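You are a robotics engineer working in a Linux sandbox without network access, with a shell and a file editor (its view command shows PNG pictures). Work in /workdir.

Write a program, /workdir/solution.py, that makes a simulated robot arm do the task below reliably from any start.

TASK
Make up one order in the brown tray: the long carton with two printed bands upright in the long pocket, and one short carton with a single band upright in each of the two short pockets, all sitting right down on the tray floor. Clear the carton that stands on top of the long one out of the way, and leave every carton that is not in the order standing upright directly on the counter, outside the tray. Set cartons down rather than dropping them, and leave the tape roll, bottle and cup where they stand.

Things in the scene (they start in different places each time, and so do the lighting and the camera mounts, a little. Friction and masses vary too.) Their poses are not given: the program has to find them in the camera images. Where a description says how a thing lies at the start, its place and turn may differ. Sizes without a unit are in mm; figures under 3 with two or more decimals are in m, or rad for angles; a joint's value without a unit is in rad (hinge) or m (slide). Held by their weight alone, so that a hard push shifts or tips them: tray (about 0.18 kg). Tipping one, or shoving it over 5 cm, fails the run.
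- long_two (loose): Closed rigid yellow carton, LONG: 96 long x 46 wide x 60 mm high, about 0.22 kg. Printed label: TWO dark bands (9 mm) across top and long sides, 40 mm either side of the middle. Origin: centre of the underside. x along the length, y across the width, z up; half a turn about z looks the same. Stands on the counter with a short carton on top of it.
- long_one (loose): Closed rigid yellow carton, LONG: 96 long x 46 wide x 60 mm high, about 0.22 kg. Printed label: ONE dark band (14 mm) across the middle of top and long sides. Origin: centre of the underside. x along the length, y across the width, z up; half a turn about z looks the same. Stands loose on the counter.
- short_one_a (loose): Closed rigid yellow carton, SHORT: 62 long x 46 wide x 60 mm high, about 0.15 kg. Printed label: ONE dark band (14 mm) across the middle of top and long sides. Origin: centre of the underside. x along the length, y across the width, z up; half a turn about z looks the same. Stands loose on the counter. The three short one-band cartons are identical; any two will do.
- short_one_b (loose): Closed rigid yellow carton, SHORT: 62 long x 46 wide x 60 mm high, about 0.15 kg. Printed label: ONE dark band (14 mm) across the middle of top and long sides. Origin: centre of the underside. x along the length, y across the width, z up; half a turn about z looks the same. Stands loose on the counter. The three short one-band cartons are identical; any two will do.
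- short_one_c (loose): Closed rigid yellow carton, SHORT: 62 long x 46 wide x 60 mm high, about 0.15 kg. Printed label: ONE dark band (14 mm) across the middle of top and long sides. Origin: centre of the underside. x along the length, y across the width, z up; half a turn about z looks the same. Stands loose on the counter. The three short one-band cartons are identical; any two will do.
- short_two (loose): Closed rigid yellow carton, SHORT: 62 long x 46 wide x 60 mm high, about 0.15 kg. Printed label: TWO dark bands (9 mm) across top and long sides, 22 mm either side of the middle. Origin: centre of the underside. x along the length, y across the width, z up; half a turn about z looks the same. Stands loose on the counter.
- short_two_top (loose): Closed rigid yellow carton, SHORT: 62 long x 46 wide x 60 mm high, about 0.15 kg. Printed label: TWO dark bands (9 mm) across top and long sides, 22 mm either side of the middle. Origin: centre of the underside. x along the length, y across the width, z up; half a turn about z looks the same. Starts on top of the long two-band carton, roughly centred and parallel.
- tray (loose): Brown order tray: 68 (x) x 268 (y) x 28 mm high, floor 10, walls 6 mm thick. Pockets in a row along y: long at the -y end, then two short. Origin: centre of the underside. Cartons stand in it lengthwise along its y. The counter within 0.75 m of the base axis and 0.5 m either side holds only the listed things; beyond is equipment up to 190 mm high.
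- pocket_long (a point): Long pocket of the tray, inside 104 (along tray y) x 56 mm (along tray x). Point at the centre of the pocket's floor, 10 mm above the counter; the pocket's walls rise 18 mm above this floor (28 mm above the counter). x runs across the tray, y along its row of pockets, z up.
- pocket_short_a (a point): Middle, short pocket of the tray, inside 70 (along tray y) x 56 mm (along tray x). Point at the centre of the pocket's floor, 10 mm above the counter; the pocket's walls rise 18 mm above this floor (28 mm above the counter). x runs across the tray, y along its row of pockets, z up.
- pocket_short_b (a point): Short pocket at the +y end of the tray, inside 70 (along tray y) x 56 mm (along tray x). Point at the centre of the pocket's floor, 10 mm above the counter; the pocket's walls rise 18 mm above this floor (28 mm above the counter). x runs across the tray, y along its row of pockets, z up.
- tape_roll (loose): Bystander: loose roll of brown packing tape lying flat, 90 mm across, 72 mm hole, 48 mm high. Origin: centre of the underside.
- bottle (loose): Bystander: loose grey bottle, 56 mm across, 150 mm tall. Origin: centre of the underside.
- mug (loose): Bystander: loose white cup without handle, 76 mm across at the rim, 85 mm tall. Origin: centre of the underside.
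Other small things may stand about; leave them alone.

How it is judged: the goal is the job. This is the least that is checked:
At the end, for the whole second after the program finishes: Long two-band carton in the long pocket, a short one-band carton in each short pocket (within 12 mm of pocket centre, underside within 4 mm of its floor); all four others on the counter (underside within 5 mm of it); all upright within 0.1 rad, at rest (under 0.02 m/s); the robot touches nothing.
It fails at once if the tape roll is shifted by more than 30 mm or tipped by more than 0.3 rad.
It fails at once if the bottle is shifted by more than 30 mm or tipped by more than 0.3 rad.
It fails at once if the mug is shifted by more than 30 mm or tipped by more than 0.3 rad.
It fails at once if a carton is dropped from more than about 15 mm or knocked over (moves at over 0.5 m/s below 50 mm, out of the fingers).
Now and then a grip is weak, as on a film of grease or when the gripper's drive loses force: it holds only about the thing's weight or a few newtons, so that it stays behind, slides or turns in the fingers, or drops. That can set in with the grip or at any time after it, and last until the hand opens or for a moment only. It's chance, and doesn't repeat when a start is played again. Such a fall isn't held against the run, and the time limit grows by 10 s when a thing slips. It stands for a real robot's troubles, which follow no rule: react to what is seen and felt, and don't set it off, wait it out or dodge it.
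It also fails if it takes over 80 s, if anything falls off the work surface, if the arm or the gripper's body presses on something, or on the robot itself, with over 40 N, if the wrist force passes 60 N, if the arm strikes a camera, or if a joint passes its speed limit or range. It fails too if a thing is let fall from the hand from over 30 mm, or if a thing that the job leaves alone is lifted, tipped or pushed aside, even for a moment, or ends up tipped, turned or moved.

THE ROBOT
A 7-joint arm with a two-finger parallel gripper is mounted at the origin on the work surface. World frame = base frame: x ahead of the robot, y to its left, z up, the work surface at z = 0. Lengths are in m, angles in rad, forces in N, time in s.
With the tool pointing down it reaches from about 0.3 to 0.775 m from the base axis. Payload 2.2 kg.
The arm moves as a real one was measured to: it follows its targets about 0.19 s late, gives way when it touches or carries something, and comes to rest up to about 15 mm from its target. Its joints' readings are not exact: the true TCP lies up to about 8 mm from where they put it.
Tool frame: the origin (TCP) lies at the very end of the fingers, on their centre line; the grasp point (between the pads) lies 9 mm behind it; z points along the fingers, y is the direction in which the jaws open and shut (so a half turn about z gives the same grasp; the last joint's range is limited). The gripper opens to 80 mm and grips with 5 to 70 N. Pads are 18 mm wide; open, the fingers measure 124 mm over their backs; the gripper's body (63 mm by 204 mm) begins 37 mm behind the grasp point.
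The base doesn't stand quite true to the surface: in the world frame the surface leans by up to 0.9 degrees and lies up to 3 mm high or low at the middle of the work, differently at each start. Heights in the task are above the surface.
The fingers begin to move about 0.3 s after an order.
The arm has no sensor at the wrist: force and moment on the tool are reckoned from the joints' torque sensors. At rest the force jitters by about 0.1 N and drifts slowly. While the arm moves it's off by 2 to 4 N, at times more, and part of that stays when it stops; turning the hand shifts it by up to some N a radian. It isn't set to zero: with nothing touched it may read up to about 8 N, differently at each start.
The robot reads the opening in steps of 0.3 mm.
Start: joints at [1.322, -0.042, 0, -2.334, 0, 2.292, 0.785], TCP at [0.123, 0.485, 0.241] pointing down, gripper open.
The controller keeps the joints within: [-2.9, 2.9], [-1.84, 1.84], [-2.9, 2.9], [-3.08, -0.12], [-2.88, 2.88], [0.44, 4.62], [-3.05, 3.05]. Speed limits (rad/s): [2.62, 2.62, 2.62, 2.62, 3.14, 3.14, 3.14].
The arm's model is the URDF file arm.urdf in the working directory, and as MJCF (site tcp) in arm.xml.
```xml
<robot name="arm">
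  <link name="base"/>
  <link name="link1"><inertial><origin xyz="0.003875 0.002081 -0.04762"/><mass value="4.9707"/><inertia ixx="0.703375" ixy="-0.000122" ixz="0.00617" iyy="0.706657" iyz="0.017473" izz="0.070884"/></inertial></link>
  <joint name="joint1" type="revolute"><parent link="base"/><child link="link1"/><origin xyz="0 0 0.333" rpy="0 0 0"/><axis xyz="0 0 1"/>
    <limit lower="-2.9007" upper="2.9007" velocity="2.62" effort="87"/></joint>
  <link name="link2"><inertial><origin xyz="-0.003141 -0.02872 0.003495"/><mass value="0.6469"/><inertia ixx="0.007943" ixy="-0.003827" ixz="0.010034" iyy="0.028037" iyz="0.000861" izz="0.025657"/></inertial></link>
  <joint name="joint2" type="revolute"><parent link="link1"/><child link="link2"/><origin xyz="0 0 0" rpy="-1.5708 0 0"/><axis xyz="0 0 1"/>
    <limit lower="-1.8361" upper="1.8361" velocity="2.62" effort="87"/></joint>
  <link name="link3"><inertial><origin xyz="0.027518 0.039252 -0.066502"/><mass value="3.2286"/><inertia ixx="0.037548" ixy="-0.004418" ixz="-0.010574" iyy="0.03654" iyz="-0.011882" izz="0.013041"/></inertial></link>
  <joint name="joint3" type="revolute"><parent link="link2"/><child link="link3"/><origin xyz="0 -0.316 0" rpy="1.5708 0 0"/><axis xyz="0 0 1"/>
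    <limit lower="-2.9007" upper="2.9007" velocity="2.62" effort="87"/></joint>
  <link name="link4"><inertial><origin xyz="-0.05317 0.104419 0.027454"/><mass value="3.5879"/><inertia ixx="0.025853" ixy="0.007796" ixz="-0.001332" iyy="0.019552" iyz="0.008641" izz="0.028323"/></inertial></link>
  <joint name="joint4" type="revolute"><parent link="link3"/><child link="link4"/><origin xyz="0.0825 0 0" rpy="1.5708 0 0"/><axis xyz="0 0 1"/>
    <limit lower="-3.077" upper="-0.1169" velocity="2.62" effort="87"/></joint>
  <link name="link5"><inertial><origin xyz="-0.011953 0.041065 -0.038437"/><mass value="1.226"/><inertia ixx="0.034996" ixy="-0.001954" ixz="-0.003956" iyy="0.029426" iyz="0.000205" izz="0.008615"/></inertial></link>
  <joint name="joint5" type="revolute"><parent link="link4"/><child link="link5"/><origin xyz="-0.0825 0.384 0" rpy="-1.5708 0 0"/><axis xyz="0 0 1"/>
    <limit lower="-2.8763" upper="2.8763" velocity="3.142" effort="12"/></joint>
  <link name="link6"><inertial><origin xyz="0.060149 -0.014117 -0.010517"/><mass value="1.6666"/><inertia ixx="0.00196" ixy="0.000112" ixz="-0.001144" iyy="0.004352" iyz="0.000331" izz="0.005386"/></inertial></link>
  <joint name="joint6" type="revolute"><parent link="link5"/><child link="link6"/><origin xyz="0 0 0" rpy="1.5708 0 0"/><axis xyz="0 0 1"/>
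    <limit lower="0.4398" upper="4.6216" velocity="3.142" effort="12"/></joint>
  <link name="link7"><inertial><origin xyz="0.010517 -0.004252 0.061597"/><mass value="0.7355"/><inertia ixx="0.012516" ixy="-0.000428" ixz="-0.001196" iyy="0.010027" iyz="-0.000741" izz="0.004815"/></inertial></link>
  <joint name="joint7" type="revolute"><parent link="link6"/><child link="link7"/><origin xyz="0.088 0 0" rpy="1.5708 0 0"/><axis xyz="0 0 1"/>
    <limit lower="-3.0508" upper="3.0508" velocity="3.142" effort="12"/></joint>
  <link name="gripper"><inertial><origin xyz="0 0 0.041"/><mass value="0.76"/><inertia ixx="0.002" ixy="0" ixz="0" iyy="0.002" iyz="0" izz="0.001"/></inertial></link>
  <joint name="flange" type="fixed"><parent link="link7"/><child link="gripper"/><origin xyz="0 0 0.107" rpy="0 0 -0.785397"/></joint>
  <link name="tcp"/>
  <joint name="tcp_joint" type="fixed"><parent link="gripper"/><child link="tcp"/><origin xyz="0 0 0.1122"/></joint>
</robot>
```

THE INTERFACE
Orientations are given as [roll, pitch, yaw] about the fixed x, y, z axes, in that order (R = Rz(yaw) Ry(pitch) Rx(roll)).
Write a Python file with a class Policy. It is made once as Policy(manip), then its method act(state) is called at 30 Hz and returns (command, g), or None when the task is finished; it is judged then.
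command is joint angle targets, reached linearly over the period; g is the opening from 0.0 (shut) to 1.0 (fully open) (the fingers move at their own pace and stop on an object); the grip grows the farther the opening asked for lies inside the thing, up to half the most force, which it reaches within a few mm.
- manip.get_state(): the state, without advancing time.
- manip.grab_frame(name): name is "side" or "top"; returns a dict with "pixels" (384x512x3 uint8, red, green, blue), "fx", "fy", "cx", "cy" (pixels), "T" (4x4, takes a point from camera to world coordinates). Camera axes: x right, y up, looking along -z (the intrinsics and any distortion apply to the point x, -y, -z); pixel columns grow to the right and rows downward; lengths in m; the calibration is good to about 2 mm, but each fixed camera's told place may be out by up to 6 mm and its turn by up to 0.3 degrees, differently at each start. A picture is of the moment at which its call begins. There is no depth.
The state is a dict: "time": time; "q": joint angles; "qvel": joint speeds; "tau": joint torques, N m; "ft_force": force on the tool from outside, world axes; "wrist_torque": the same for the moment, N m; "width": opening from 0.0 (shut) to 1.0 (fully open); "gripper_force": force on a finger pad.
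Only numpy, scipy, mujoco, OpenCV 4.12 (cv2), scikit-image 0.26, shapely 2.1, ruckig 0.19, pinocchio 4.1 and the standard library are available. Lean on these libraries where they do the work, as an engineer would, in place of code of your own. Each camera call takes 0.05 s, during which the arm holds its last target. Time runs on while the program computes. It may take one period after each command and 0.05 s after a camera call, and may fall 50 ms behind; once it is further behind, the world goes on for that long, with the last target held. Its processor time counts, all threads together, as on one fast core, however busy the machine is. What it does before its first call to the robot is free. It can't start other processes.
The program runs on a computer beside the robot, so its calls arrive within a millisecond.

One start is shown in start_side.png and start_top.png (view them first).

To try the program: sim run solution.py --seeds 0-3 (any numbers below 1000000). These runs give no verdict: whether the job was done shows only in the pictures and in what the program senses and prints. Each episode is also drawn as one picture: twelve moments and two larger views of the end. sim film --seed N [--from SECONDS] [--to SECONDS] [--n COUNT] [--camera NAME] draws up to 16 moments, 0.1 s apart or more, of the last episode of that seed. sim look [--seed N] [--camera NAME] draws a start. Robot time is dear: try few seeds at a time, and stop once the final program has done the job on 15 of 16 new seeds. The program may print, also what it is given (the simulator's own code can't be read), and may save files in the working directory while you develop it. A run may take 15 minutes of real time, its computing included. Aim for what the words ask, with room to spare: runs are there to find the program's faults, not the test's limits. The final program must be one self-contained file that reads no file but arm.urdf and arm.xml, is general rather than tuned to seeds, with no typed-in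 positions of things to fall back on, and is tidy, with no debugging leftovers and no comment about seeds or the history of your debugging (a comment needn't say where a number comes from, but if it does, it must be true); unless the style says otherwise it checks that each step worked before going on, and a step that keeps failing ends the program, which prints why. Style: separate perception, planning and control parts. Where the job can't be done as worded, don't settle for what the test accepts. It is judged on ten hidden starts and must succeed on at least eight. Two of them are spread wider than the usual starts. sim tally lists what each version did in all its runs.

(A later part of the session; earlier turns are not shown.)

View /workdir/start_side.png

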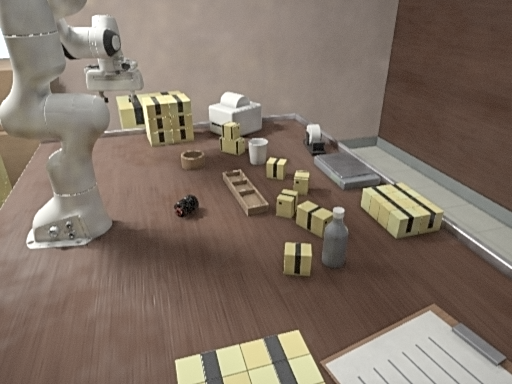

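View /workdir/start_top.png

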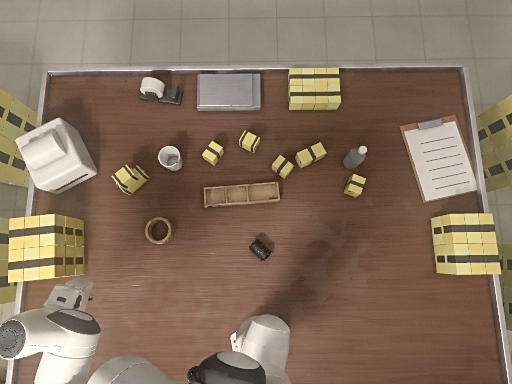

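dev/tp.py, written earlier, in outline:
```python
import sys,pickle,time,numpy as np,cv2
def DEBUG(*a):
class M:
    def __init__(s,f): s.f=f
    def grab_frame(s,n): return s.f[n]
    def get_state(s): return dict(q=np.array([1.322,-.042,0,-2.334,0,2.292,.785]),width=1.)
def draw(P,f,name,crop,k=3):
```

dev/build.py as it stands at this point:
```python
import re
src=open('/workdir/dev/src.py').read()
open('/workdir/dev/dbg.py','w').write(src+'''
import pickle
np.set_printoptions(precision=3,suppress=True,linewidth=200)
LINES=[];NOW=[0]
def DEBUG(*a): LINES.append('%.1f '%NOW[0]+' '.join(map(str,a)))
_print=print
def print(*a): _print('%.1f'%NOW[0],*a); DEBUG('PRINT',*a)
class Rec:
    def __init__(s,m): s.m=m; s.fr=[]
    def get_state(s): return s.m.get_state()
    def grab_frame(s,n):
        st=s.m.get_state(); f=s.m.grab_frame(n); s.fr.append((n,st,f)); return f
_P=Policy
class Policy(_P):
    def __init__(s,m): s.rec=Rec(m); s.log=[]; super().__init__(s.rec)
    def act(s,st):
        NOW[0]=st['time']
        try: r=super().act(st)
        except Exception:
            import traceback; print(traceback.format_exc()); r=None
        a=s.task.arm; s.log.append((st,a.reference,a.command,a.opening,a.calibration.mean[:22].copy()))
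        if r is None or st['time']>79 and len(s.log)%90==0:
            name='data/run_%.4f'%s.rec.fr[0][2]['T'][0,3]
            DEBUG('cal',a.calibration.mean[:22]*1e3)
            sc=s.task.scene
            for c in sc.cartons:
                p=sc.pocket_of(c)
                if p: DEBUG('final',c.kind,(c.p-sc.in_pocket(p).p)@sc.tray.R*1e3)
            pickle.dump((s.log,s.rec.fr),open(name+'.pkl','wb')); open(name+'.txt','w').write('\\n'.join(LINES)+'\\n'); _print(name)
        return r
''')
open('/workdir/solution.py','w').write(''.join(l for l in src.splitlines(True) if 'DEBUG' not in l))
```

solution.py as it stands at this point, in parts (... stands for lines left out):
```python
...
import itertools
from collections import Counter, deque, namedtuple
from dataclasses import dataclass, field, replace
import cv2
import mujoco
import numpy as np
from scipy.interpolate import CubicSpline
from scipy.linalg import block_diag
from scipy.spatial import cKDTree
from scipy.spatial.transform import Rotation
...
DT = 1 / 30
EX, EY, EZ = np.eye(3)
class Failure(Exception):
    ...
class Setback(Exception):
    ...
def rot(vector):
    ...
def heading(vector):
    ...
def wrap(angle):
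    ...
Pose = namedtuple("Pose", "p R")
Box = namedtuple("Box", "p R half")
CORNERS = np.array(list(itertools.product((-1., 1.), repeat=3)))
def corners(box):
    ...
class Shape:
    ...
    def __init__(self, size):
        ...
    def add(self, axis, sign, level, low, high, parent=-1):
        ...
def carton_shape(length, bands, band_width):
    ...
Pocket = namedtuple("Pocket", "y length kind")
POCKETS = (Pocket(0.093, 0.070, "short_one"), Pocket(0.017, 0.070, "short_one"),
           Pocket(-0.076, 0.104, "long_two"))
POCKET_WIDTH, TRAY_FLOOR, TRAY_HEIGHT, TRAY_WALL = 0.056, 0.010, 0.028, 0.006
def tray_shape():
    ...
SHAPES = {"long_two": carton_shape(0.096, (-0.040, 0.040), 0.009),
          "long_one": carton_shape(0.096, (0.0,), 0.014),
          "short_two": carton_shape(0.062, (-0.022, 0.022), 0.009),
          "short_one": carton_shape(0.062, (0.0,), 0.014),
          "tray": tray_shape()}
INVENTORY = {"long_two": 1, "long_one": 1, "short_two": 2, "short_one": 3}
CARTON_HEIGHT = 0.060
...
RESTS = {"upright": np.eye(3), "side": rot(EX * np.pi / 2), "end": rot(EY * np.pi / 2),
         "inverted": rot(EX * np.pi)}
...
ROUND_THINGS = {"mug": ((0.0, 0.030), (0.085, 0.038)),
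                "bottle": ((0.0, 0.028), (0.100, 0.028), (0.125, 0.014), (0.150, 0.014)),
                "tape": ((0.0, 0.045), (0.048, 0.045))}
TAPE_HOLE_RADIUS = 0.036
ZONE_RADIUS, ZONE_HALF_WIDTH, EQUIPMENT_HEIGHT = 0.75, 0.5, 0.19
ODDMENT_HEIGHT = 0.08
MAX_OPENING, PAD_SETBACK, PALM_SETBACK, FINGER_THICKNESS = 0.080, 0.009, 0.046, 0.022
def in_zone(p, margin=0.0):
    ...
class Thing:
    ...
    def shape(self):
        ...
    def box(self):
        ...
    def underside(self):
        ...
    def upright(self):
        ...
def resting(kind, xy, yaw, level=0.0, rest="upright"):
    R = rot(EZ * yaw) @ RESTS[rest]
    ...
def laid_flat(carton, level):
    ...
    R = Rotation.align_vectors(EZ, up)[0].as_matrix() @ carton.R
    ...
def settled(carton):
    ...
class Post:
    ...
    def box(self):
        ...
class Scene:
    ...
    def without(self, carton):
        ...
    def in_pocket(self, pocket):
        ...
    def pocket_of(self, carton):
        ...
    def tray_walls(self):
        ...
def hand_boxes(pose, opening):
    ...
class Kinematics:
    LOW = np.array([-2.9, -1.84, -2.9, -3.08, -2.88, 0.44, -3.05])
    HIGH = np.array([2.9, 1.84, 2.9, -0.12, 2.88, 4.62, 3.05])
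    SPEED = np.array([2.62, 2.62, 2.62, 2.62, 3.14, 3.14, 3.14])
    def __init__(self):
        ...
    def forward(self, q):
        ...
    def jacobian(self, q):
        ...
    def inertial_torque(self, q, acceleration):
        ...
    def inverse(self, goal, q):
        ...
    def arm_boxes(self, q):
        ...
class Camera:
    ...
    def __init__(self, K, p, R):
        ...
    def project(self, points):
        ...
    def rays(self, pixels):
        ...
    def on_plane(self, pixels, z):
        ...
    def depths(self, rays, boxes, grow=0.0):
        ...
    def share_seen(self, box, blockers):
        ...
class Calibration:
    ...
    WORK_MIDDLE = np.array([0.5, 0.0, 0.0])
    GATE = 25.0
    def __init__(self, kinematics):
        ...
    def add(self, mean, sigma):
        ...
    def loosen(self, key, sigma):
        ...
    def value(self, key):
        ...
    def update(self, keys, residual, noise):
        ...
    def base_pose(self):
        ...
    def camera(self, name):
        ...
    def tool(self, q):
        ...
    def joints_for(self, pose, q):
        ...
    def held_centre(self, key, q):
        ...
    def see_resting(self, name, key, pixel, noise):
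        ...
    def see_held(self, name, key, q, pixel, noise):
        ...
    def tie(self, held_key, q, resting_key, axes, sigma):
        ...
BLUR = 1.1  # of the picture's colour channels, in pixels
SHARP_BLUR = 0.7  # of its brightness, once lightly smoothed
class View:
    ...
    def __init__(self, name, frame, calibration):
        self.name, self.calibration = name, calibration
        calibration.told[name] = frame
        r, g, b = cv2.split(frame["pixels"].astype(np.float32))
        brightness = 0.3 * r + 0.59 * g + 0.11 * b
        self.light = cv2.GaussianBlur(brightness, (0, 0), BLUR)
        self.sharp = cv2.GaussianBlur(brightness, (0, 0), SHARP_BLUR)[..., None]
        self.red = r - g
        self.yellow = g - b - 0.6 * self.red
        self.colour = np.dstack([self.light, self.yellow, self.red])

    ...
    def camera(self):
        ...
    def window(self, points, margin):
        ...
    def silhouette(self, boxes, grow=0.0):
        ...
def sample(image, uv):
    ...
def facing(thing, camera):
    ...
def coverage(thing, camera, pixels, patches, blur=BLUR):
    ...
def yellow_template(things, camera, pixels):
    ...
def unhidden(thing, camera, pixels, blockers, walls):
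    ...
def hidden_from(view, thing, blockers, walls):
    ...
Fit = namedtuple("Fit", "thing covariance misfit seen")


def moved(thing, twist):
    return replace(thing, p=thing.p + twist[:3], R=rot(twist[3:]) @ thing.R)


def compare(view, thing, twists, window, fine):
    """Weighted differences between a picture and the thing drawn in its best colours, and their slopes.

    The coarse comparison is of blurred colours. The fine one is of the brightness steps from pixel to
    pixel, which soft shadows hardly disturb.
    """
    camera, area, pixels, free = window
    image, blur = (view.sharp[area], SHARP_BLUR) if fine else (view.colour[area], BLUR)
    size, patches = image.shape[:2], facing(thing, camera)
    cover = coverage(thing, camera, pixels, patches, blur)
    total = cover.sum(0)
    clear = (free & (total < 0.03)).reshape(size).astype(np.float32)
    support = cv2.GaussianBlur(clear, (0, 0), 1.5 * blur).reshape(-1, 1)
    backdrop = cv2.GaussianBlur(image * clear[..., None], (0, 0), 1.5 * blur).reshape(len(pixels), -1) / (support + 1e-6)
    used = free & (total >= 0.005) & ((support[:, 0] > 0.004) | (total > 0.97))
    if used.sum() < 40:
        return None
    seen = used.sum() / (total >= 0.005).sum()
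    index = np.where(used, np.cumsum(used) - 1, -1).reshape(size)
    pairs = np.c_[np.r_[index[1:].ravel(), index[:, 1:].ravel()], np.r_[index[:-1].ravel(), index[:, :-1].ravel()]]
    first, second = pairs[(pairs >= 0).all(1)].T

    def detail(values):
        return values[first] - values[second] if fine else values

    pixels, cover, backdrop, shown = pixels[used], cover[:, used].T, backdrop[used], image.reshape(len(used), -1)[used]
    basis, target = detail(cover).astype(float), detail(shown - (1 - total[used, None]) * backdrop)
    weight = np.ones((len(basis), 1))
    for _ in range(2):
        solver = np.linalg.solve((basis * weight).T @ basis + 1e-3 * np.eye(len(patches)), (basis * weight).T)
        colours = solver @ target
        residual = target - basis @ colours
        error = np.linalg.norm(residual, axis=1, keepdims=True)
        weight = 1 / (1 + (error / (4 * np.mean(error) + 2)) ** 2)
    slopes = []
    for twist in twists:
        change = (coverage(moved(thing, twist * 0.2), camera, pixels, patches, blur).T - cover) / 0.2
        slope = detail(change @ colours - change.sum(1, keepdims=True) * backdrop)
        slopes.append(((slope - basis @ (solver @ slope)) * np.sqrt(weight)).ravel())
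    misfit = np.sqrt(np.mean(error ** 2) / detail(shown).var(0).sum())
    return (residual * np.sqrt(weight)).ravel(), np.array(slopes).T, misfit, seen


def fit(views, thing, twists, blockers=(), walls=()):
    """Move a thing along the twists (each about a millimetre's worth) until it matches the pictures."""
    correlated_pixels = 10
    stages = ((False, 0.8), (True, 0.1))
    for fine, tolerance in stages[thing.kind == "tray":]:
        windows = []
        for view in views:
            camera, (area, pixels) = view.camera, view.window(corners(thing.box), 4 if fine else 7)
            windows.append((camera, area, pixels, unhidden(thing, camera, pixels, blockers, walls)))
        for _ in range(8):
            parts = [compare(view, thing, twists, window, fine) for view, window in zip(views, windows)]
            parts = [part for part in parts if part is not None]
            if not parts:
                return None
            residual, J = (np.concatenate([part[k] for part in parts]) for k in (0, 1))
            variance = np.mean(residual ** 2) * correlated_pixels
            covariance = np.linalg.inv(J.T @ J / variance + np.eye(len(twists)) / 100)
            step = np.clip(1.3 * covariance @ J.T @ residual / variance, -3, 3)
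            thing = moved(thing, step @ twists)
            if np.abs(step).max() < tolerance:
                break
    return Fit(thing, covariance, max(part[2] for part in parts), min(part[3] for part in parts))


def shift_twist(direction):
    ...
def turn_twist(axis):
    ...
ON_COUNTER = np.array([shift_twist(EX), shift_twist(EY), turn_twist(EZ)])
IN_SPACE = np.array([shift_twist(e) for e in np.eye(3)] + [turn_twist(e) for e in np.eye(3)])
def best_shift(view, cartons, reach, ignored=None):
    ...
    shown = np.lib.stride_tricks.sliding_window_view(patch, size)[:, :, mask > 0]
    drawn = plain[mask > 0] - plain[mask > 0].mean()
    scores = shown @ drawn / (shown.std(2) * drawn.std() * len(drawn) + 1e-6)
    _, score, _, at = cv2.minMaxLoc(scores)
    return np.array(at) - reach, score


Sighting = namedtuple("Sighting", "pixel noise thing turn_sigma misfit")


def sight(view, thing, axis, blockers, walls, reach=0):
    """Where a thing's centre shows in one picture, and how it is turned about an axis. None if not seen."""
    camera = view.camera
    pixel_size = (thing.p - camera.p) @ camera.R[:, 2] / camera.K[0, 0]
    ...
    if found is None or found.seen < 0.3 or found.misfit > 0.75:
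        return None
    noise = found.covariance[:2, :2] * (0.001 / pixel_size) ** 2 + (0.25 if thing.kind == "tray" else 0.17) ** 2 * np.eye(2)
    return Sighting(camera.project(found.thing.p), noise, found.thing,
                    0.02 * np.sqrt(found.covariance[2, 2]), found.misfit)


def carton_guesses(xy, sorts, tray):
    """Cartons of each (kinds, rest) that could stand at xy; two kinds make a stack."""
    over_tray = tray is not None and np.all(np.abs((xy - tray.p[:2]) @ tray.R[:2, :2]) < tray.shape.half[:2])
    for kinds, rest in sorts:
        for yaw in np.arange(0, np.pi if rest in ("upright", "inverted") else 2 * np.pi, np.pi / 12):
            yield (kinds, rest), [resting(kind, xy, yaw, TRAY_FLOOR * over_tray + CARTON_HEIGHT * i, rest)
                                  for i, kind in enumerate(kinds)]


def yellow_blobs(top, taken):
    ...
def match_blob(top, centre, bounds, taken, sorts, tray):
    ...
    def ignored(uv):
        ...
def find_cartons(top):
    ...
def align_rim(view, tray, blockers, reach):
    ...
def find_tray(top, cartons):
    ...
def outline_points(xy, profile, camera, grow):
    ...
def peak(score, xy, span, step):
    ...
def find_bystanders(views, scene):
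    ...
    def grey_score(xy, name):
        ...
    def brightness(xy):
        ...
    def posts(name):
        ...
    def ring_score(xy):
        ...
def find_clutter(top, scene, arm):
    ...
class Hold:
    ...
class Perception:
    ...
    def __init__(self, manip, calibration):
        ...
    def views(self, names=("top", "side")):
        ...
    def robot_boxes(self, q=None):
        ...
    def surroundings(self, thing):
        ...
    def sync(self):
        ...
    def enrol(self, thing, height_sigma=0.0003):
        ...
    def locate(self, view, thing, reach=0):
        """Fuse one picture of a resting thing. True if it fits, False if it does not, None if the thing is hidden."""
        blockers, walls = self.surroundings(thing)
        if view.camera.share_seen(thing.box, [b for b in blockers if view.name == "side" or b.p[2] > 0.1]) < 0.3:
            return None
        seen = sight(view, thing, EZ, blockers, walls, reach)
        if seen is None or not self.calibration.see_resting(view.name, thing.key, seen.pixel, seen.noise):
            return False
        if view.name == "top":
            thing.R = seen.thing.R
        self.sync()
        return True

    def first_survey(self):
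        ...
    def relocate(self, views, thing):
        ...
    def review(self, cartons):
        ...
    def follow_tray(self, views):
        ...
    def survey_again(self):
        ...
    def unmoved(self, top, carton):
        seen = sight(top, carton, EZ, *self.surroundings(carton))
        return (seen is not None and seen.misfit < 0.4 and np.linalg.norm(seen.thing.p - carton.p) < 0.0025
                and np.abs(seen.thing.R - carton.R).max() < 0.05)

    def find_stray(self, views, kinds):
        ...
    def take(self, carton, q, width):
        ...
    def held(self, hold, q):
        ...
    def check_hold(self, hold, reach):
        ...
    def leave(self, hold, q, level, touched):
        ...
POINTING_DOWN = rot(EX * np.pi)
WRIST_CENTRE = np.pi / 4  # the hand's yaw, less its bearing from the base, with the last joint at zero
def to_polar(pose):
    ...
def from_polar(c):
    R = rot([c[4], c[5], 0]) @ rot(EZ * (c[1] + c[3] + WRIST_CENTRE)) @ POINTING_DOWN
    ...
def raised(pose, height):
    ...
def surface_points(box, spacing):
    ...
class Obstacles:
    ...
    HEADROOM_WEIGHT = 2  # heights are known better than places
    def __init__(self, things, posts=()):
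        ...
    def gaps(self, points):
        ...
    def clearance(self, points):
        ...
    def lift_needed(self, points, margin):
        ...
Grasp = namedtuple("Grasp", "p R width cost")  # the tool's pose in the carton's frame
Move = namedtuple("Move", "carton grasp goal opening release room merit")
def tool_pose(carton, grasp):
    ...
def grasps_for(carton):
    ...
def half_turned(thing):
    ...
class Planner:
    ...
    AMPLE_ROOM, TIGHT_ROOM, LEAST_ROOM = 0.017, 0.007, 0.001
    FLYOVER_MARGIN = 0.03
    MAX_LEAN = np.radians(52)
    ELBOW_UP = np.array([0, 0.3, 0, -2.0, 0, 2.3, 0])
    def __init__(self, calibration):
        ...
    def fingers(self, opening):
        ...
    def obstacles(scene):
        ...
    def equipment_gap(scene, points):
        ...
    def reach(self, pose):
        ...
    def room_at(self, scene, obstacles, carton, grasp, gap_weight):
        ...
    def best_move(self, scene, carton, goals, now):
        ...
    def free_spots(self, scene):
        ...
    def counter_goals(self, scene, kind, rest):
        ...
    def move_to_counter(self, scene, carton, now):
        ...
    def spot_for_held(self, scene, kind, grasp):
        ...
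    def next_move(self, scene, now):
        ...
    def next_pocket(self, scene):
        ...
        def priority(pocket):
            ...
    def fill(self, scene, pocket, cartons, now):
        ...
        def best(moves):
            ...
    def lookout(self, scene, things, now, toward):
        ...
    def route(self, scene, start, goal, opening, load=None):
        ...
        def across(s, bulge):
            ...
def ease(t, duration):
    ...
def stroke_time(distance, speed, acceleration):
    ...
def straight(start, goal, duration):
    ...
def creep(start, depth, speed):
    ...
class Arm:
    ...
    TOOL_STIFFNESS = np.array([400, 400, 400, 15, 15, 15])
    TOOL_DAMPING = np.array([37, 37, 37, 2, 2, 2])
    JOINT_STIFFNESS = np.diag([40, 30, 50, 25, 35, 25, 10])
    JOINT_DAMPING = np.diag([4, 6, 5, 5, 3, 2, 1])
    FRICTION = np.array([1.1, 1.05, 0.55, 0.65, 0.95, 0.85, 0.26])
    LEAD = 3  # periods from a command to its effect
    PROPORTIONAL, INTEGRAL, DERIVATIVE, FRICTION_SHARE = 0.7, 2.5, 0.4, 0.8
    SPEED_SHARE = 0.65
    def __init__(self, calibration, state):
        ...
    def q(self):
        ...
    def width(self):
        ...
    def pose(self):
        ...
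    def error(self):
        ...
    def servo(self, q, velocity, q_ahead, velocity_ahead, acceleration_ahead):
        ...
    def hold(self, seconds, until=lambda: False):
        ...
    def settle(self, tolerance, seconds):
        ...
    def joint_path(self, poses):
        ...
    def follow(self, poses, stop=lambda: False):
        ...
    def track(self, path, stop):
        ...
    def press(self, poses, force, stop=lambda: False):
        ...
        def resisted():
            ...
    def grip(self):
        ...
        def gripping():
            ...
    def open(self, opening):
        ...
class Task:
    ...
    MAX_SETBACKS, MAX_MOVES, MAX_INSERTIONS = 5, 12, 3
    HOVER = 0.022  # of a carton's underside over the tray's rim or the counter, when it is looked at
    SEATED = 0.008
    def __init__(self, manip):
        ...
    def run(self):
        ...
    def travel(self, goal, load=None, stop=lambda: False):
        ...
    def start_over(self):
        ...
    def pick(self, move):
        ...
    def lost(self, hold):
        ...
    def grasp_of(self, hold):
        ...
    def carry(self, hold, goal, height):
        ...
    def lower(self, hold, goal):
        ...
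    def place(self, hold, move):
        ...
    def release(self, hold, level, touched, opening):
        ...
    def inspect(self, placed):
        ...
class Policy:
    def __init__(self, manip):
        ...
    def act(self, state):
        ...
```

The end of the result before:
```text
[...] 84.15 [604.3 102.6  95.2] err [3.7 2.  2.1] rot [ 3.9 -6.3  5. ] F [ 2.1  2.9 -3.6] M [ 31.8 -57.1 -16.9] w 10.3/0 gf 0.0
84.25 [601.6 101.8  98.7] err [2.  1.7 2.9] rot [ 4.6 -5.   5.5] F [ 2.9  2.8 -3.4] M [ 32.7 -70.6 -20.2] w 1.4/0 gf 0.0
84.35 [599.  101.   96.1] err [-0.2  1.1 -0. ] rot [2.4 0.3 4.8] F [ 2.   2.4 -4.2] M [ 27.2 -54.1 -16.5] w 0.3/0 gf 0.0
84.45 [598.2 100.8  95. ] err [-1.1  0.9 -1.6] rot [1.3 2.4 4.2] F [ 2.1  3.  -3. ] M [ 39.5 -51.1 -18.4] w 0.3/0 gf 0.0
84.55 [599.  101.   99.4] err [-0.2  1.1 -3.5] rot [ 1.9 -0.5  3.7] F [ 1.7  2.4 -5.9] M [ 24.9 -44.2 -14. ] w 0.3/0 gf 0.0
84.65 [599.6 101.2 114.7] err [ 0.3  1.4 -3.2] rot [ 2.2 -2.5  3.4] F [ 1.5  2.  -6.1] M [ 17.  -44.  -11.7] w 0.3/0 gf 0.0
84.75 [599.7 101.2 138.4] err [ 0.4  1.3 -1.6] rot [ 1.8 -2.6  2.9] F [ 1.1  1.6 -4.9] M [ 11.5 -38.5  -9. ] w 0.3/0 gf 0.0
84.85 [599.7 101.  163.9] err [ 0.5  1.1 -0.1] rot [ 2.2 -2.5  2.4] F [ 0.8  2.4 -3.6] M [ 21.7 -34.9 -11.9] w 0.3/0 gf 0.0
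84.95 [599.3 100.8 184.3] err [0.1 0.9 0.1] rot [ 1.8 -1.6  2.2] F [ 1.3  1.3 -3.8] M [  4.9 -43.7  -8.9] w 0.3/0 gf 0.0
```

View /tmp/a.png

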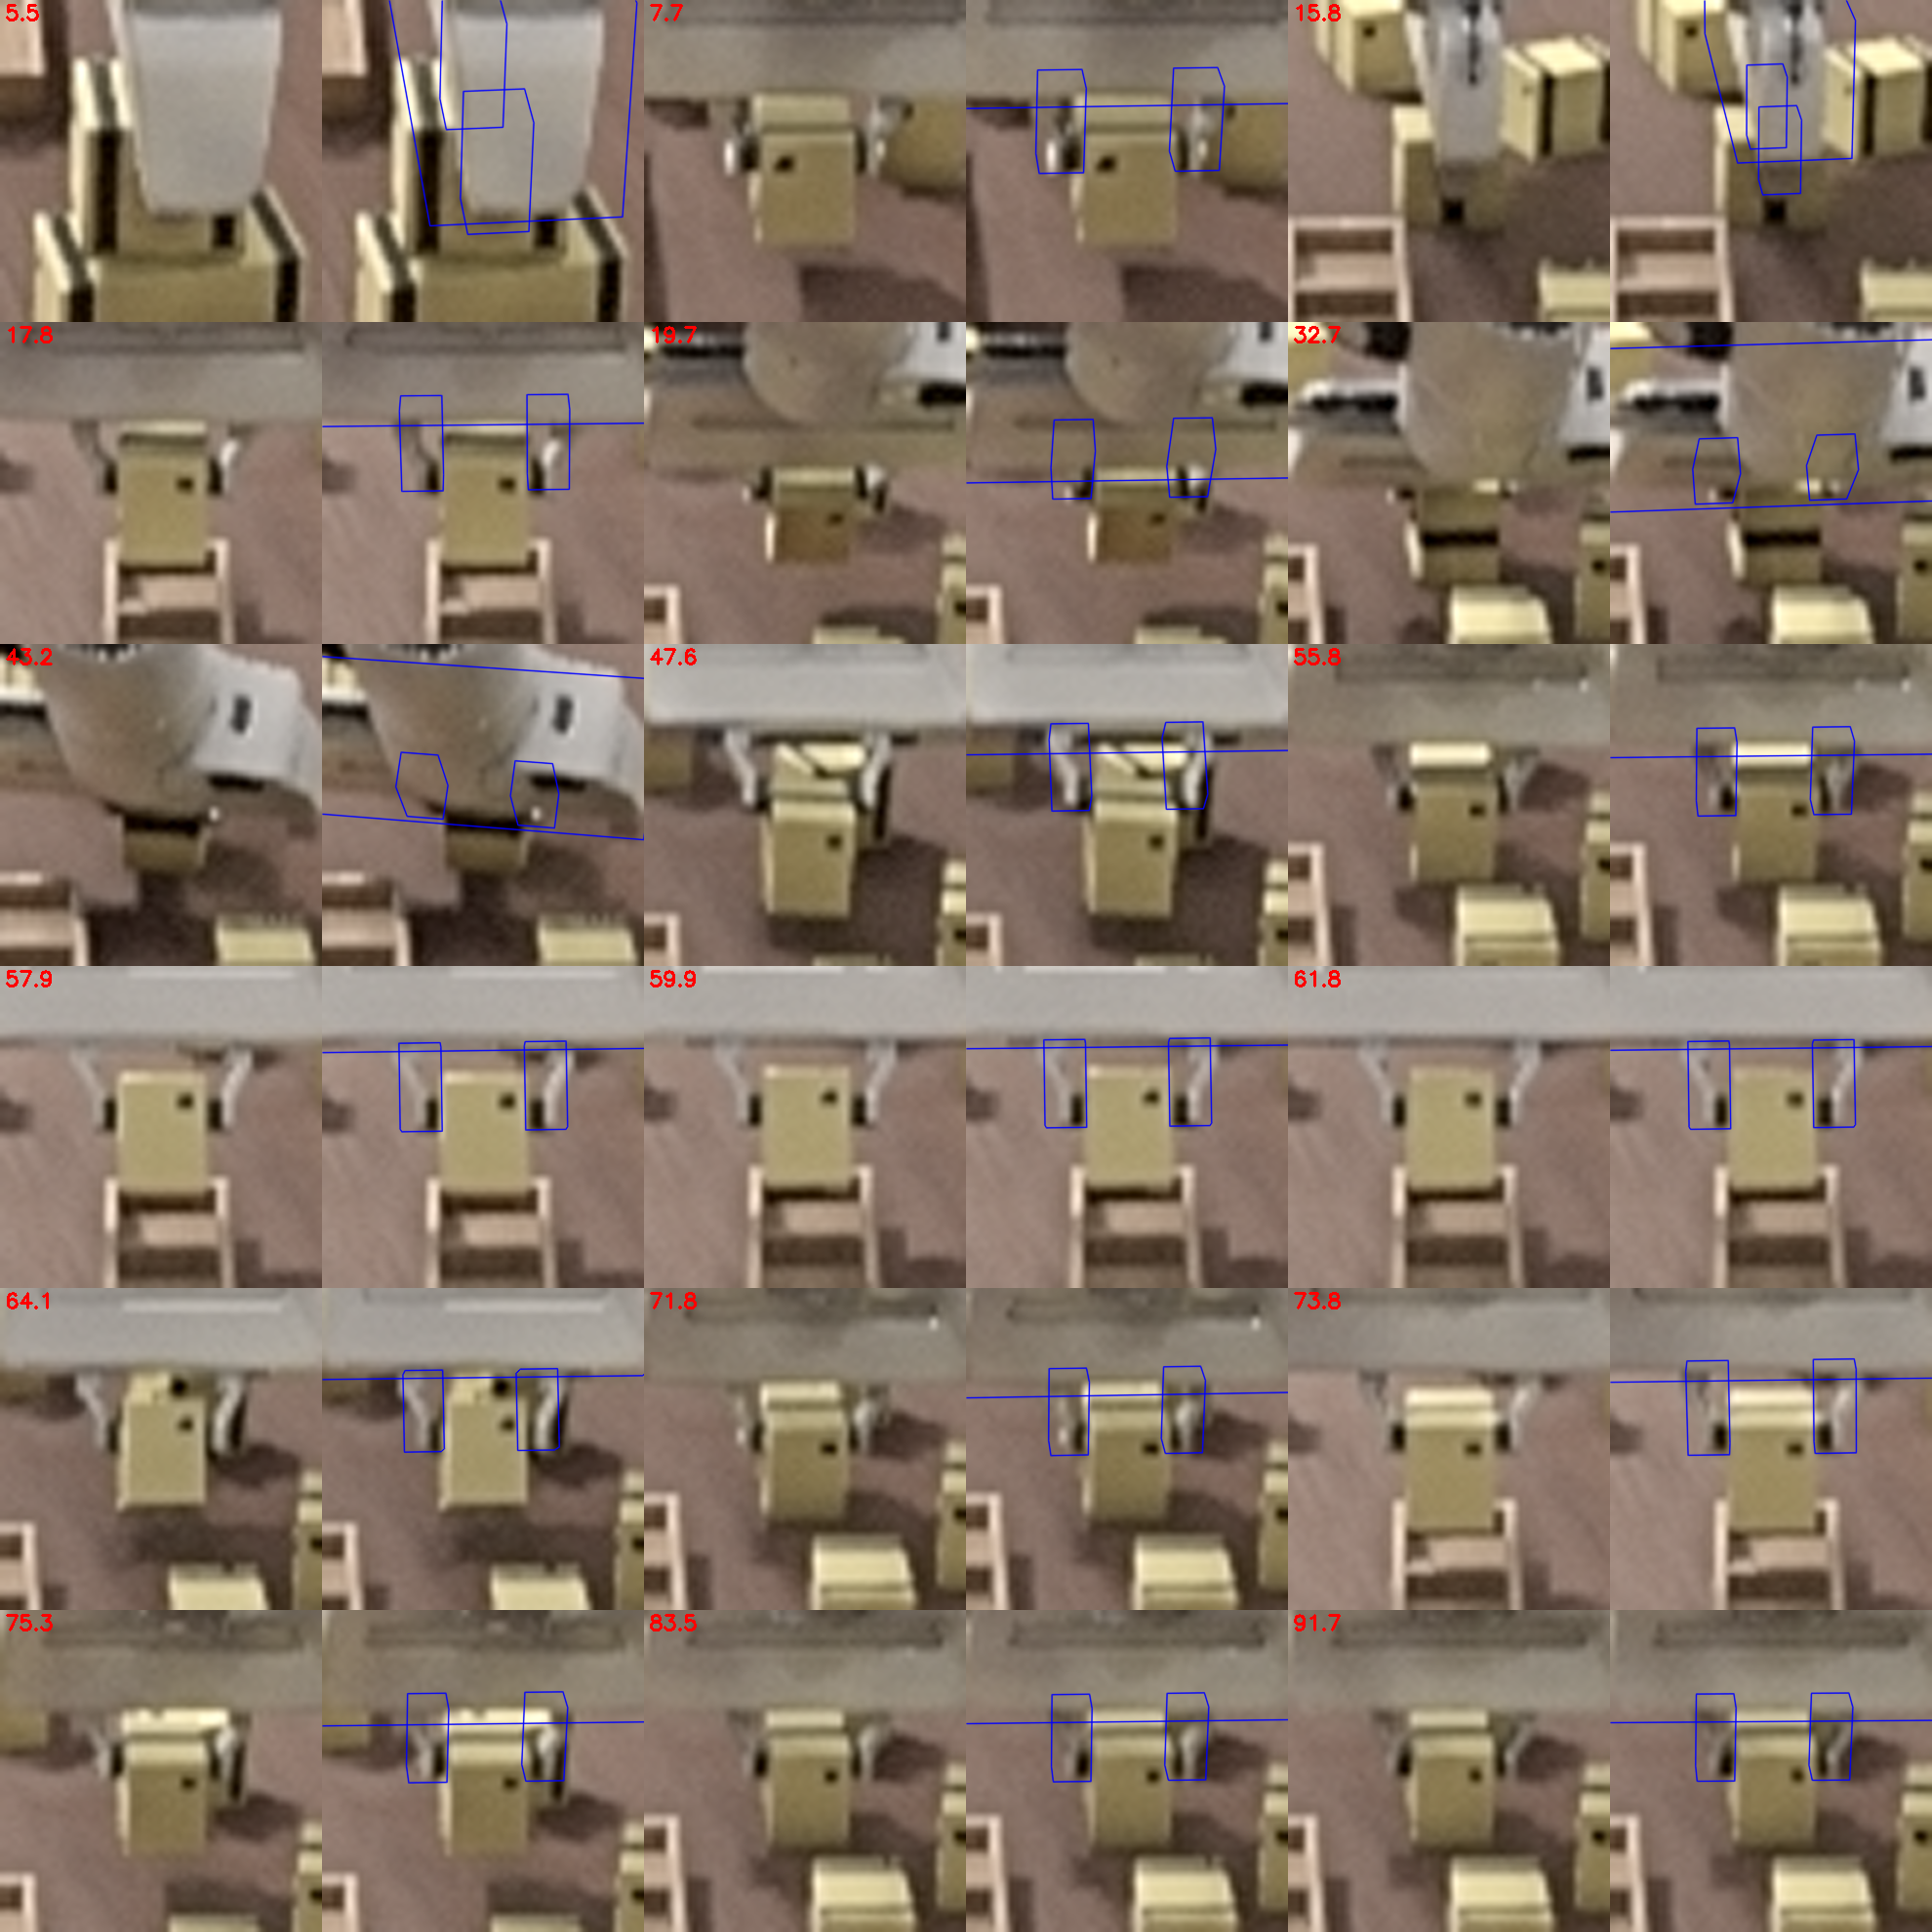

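```bash
cd /workdir; python - <<'E'
s=open('dev/src.py').read()
def rep(a,b,n=1):
    global s
    assert s.count(a)>=1,a
    s=s.replace(a,b)
rep('''        self.colour = np.dstack([self.light, self.yellow, self.red])
''','''        self.layers = {"colour": (np.dstack([self.light, self.yellow, self.red]), BLUR),
                       "yellow": (self.yellow[..., None], BLUR), "edges": (self.sharp[..., None], SHARP_BLUR)}
''')
rep("SHARP_BLUR)[..., None]\n","SHARP_BLUR)\n")
rep("def compare(view, thing, twists, window, fine):","def compare(view, thing, twists, window, layer):")
rep('''    The coarse comparison is of blurred colours. The fine one is of the brightness steps from pixel to
    pixel, which soft shadows hardly disturb.
''','''    The "edges" layer is compared by its steps from pixel to pixel, which soft shadows hardly disturb.
''')
rep("image, blur = (view.sharp[area], SHARP_BLUR) if fine else (view.colour[area], BLUR)","image, blur = view.layers[layer][0][area], view.layers[layer][1]")
rep("values[second] if fine else values",'values[second] if layer == "edges" else values')
rep("def fit(views, thing, twists, blockers=(), walls=()):",'def fit(views, thing, twists, blockers=(), walls=(), layers=("colour", "edges")):')
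rep('''    stages = ((False, 0.8), (True, 0.1))
    for fine, tolerance in stages[thing.kind == "tray":]:
''','''    for layer in layers:
''')
rep("4 if fine else 7",'4 if layer == "edges" else 7')
rep("window, fine) for","window, layer) for")
rep("< tolerance:\n                break","< (0.1 if layer == layers[-1] else 0.8):\n                break")
a=s.index("Sighting = "); b=s.index("def carton_guesses")
s=s[:a]+'''Sighting = namedtuple("Sighting", "pixel noise thing misfit")
SightStyle = namedtuple("SightStyle", "layers least_seen worst_misfit pixel_sigma")
RESTING_CARTON = SightStyle(("colour", "edges"), 0.3, 0.75, 0.17)
HELD_CARTON = SightStyle(("yellow", "yellow"), 0.15, 0.45, 0.25)  # the hand's shadow spoils the brightness
TRAY = SightStyle(("edges",), 0.25, 0.75, 0.25)


def sight(view, thing, style, axes, blockers, walls, reach=0):
    """Where a thing's centre shows in one picture, and how it is turned about the axes. None if not seen."""
    camera = view.camera
    pixel_size = (thing.p - camera.p) @ camera.R[:, 2] / camera.K[0, 0]
    if style is TRAY:
        _, thing = align_rim(view, thing, blockers, 0.004)
    elif reach:
        shift, _ = best_shift(view, [thing], reach, hidden_from(view, thing, blockers, walls))
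        thing = replace(thing, p=thing.p + camera.R[:, :2] @ shift * pixel_size)
    twists = np.array([shift_twist(camera.R[:, 0]), shift_twist(camera.R[:, 1])] + [turn_twist(a) for a in axes])
    found = fit([view], thing, twists, blockers, walls, style.layers)
    if found is not None: DEBUG('  sight', view.name, thing.kind, 'seen %.2f misfit %.2f' % (found.seen, found.misfit))
    if found is None or found.seen < style.least_seen or found.misfit > style.worst_misfit:
        return None
    noise = found.covariance[:2, :2] * (0.001 / pixel_size) ** 2 + style.pixel_sigma ** 2 * np.eye(2)
    return Sighting(camera.project(found.thing.p), noise, found.thing, found.misfit)


'''+s[b:]
rep("seen = sight(view, thing, EZ, blockers, walls, reach)","seen = sight(view, thing, TRAY if thing is self.scene.tray else RESTING_CARTON, [EZ], blockers, walls, reach)")
rep("sight(top, carton, EZ, *","sight(top, carton, RESTING_CARTON, [EZ], *")
open('dev/src.py','w').write(s)
E
cat > dev/yel.py <<'E'
import sys; sys.path.insert(0,'dev')
import tp
from tp import *
Ps=[survey(s) for s in range(9)]
for bl in (1.1,1.4,1.7):
  out=[]
  for P in Ps:
    v=P.views()[1]; v.layers['yellow']=(v.yellow[...,None],bl)
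    for t in P.scene.cartons:
        b,w=P.surroundings(t)
        if v.camera.share_seen(t.box,b)<.8 or t.key is None: continue
        a=sight(v,t,RESTING_CARTON,[EZ],b,w); slab=Box(t.p+EZ*.032,t.R,np.r_[t.shape.half[:2],.002])
        c=sight(v,t,HELD_CARTON,[],b,w+[slab]); d=sight(v,t,HELD_CARTON,[],b,w)
        if a and c and d: out.append(np.r_[c.pixel-a.pixel,c.misfit,d.pixel-a.pixel,d.misfit])
  print(bl,len(out),np.mean(out,0),np.std(out,0))
log,fr=pickle.load(open('data/run_0.2442.pkl','rb')); c=Calibration(Kinematics()); T=np.array([l[0]['time'] for l in log]); P=Ps[0]
for n,st,f in fr:
    if n!='side' or min(abs(st['time']-x) for x in (7.7,17.8,55.8,71.8,73.8,83.5,91.7,15.8))>.15: continue
    c.mean[:22]=log[np.searchsorted(T,14)][4]; v=View(n,f,c); tool=c.tool(st['q'])
    t=Thing('short_two' if st['time']<9 else 'short_one',tool.p+tool.R[:,2]*.003,tool.R@rot(EX*np.pi)); b=hand_boxes(tool,.046); slab=Box(t.p+EZ*.032,t.R,np.r_[t.shape.half[:2],.002])
    print('%.1f'%st['time'],end=' ')
    for bl in (1.1,1.5):
      v.layers['yellow']=(v.yellow[...,None],bl)
      for w in ([slab],[]):
        s=sight(v,t,HELD_CARTON,[],b,w,4); print(s and (s.pixel-v.camera.project(t.p),round(float(s.misfit),2)),end=' ')
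    s=sight(v,t,HELD_CARTON._replace(layers=('yellow','edges'),worst_misfit=1),[],b,[slab],4); print(s and (s.pixel-v.camera.project(t.p),round(float(s.misfit),2)))
E
OMP_NUM_THREADS=1 python dev/yel.py | sed 's/array//g'
```

```text
1.1 45 [-0.003 -0.338  0.218  0.007 -0.374  0.222] [0.276 1.008 0.035 0.262 0.283 0.041]
1.4 45 [-0.004 -0.37   0.179  0.007 -0.372  0.181] [0.248 0.912 0.035 0.242 0.27  0.041]
1.7 46 [-0.013 -0.366  0.165  0.015 -0.372  0.163] [0.26  0.904 0.044 0.289 0.288 0.041]
7.7 (([-0.357, -0.367]), 0.17) (([-0.362, -0.365]), 0.16) (([-0.377, -0.283]), 0.12) (([-0.376, -0.277]), 0.12) (([-0.209, -0.427]), 0.82)
15.8 (([-0.469, -0.341]), 0.34) (([-0.472, -0.345]), 0.34) (([-0.475, -0.348]), 0.3) (([-0.469, -0.335]), 0.3) (([-0.14 , -0.517]), 0.4)
17.8 (([-0.212,  0.151]), 0.2) (([-0.212,  0.18 ]), 0.2) (([-0.247,  0.278]), 0.13) (([-0.247,  0.301]), 0.14) (([-0.098, -0.116]), 0.73)
55.8 (([-0.544,  0.121]), 0.19) (([-0.54,  0.18]), 0.19) (([-0.543, -0.171]), 0.18) (([-0.547, -0.091]), 0.18) (([-0.339,  1.268]), 0.77)
71.8 (([-0.261,  0.099]), 0.22) (([-0.283,  0.104]), 0.22) (([-0.31 , -0.099]), 0.19) (([-0.326, -0.108]), 0.18) (([-0.453,  1.128]), 0.76)
73.8 (([-0.421,  2.342]), 0.18) (([-0.419,  2.342]), 0.18) (([-0.388,  2.508]), 0.13) (([-0.388,  2.507]), 0.13) (([0.056, 3.633]), 0.76)
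83.5 (([-0.434, -0.121]), 0.19) (([-0.443, -0.161]), 0.19) (([-0.457, -0.206]), 0.18) (([-0.469, -0.238]), 0.18) (([-0.163,  0.714]), 0.73)
91.7 (([-0.498, -0.342]), 0.19) (([-0.499, -0.4  ]), 0.19) (([-0.544, -0.409]), 0.18) (([-0.552, -0.462]), 0.17) (([-0.063,  0.654]), 0.7)
```

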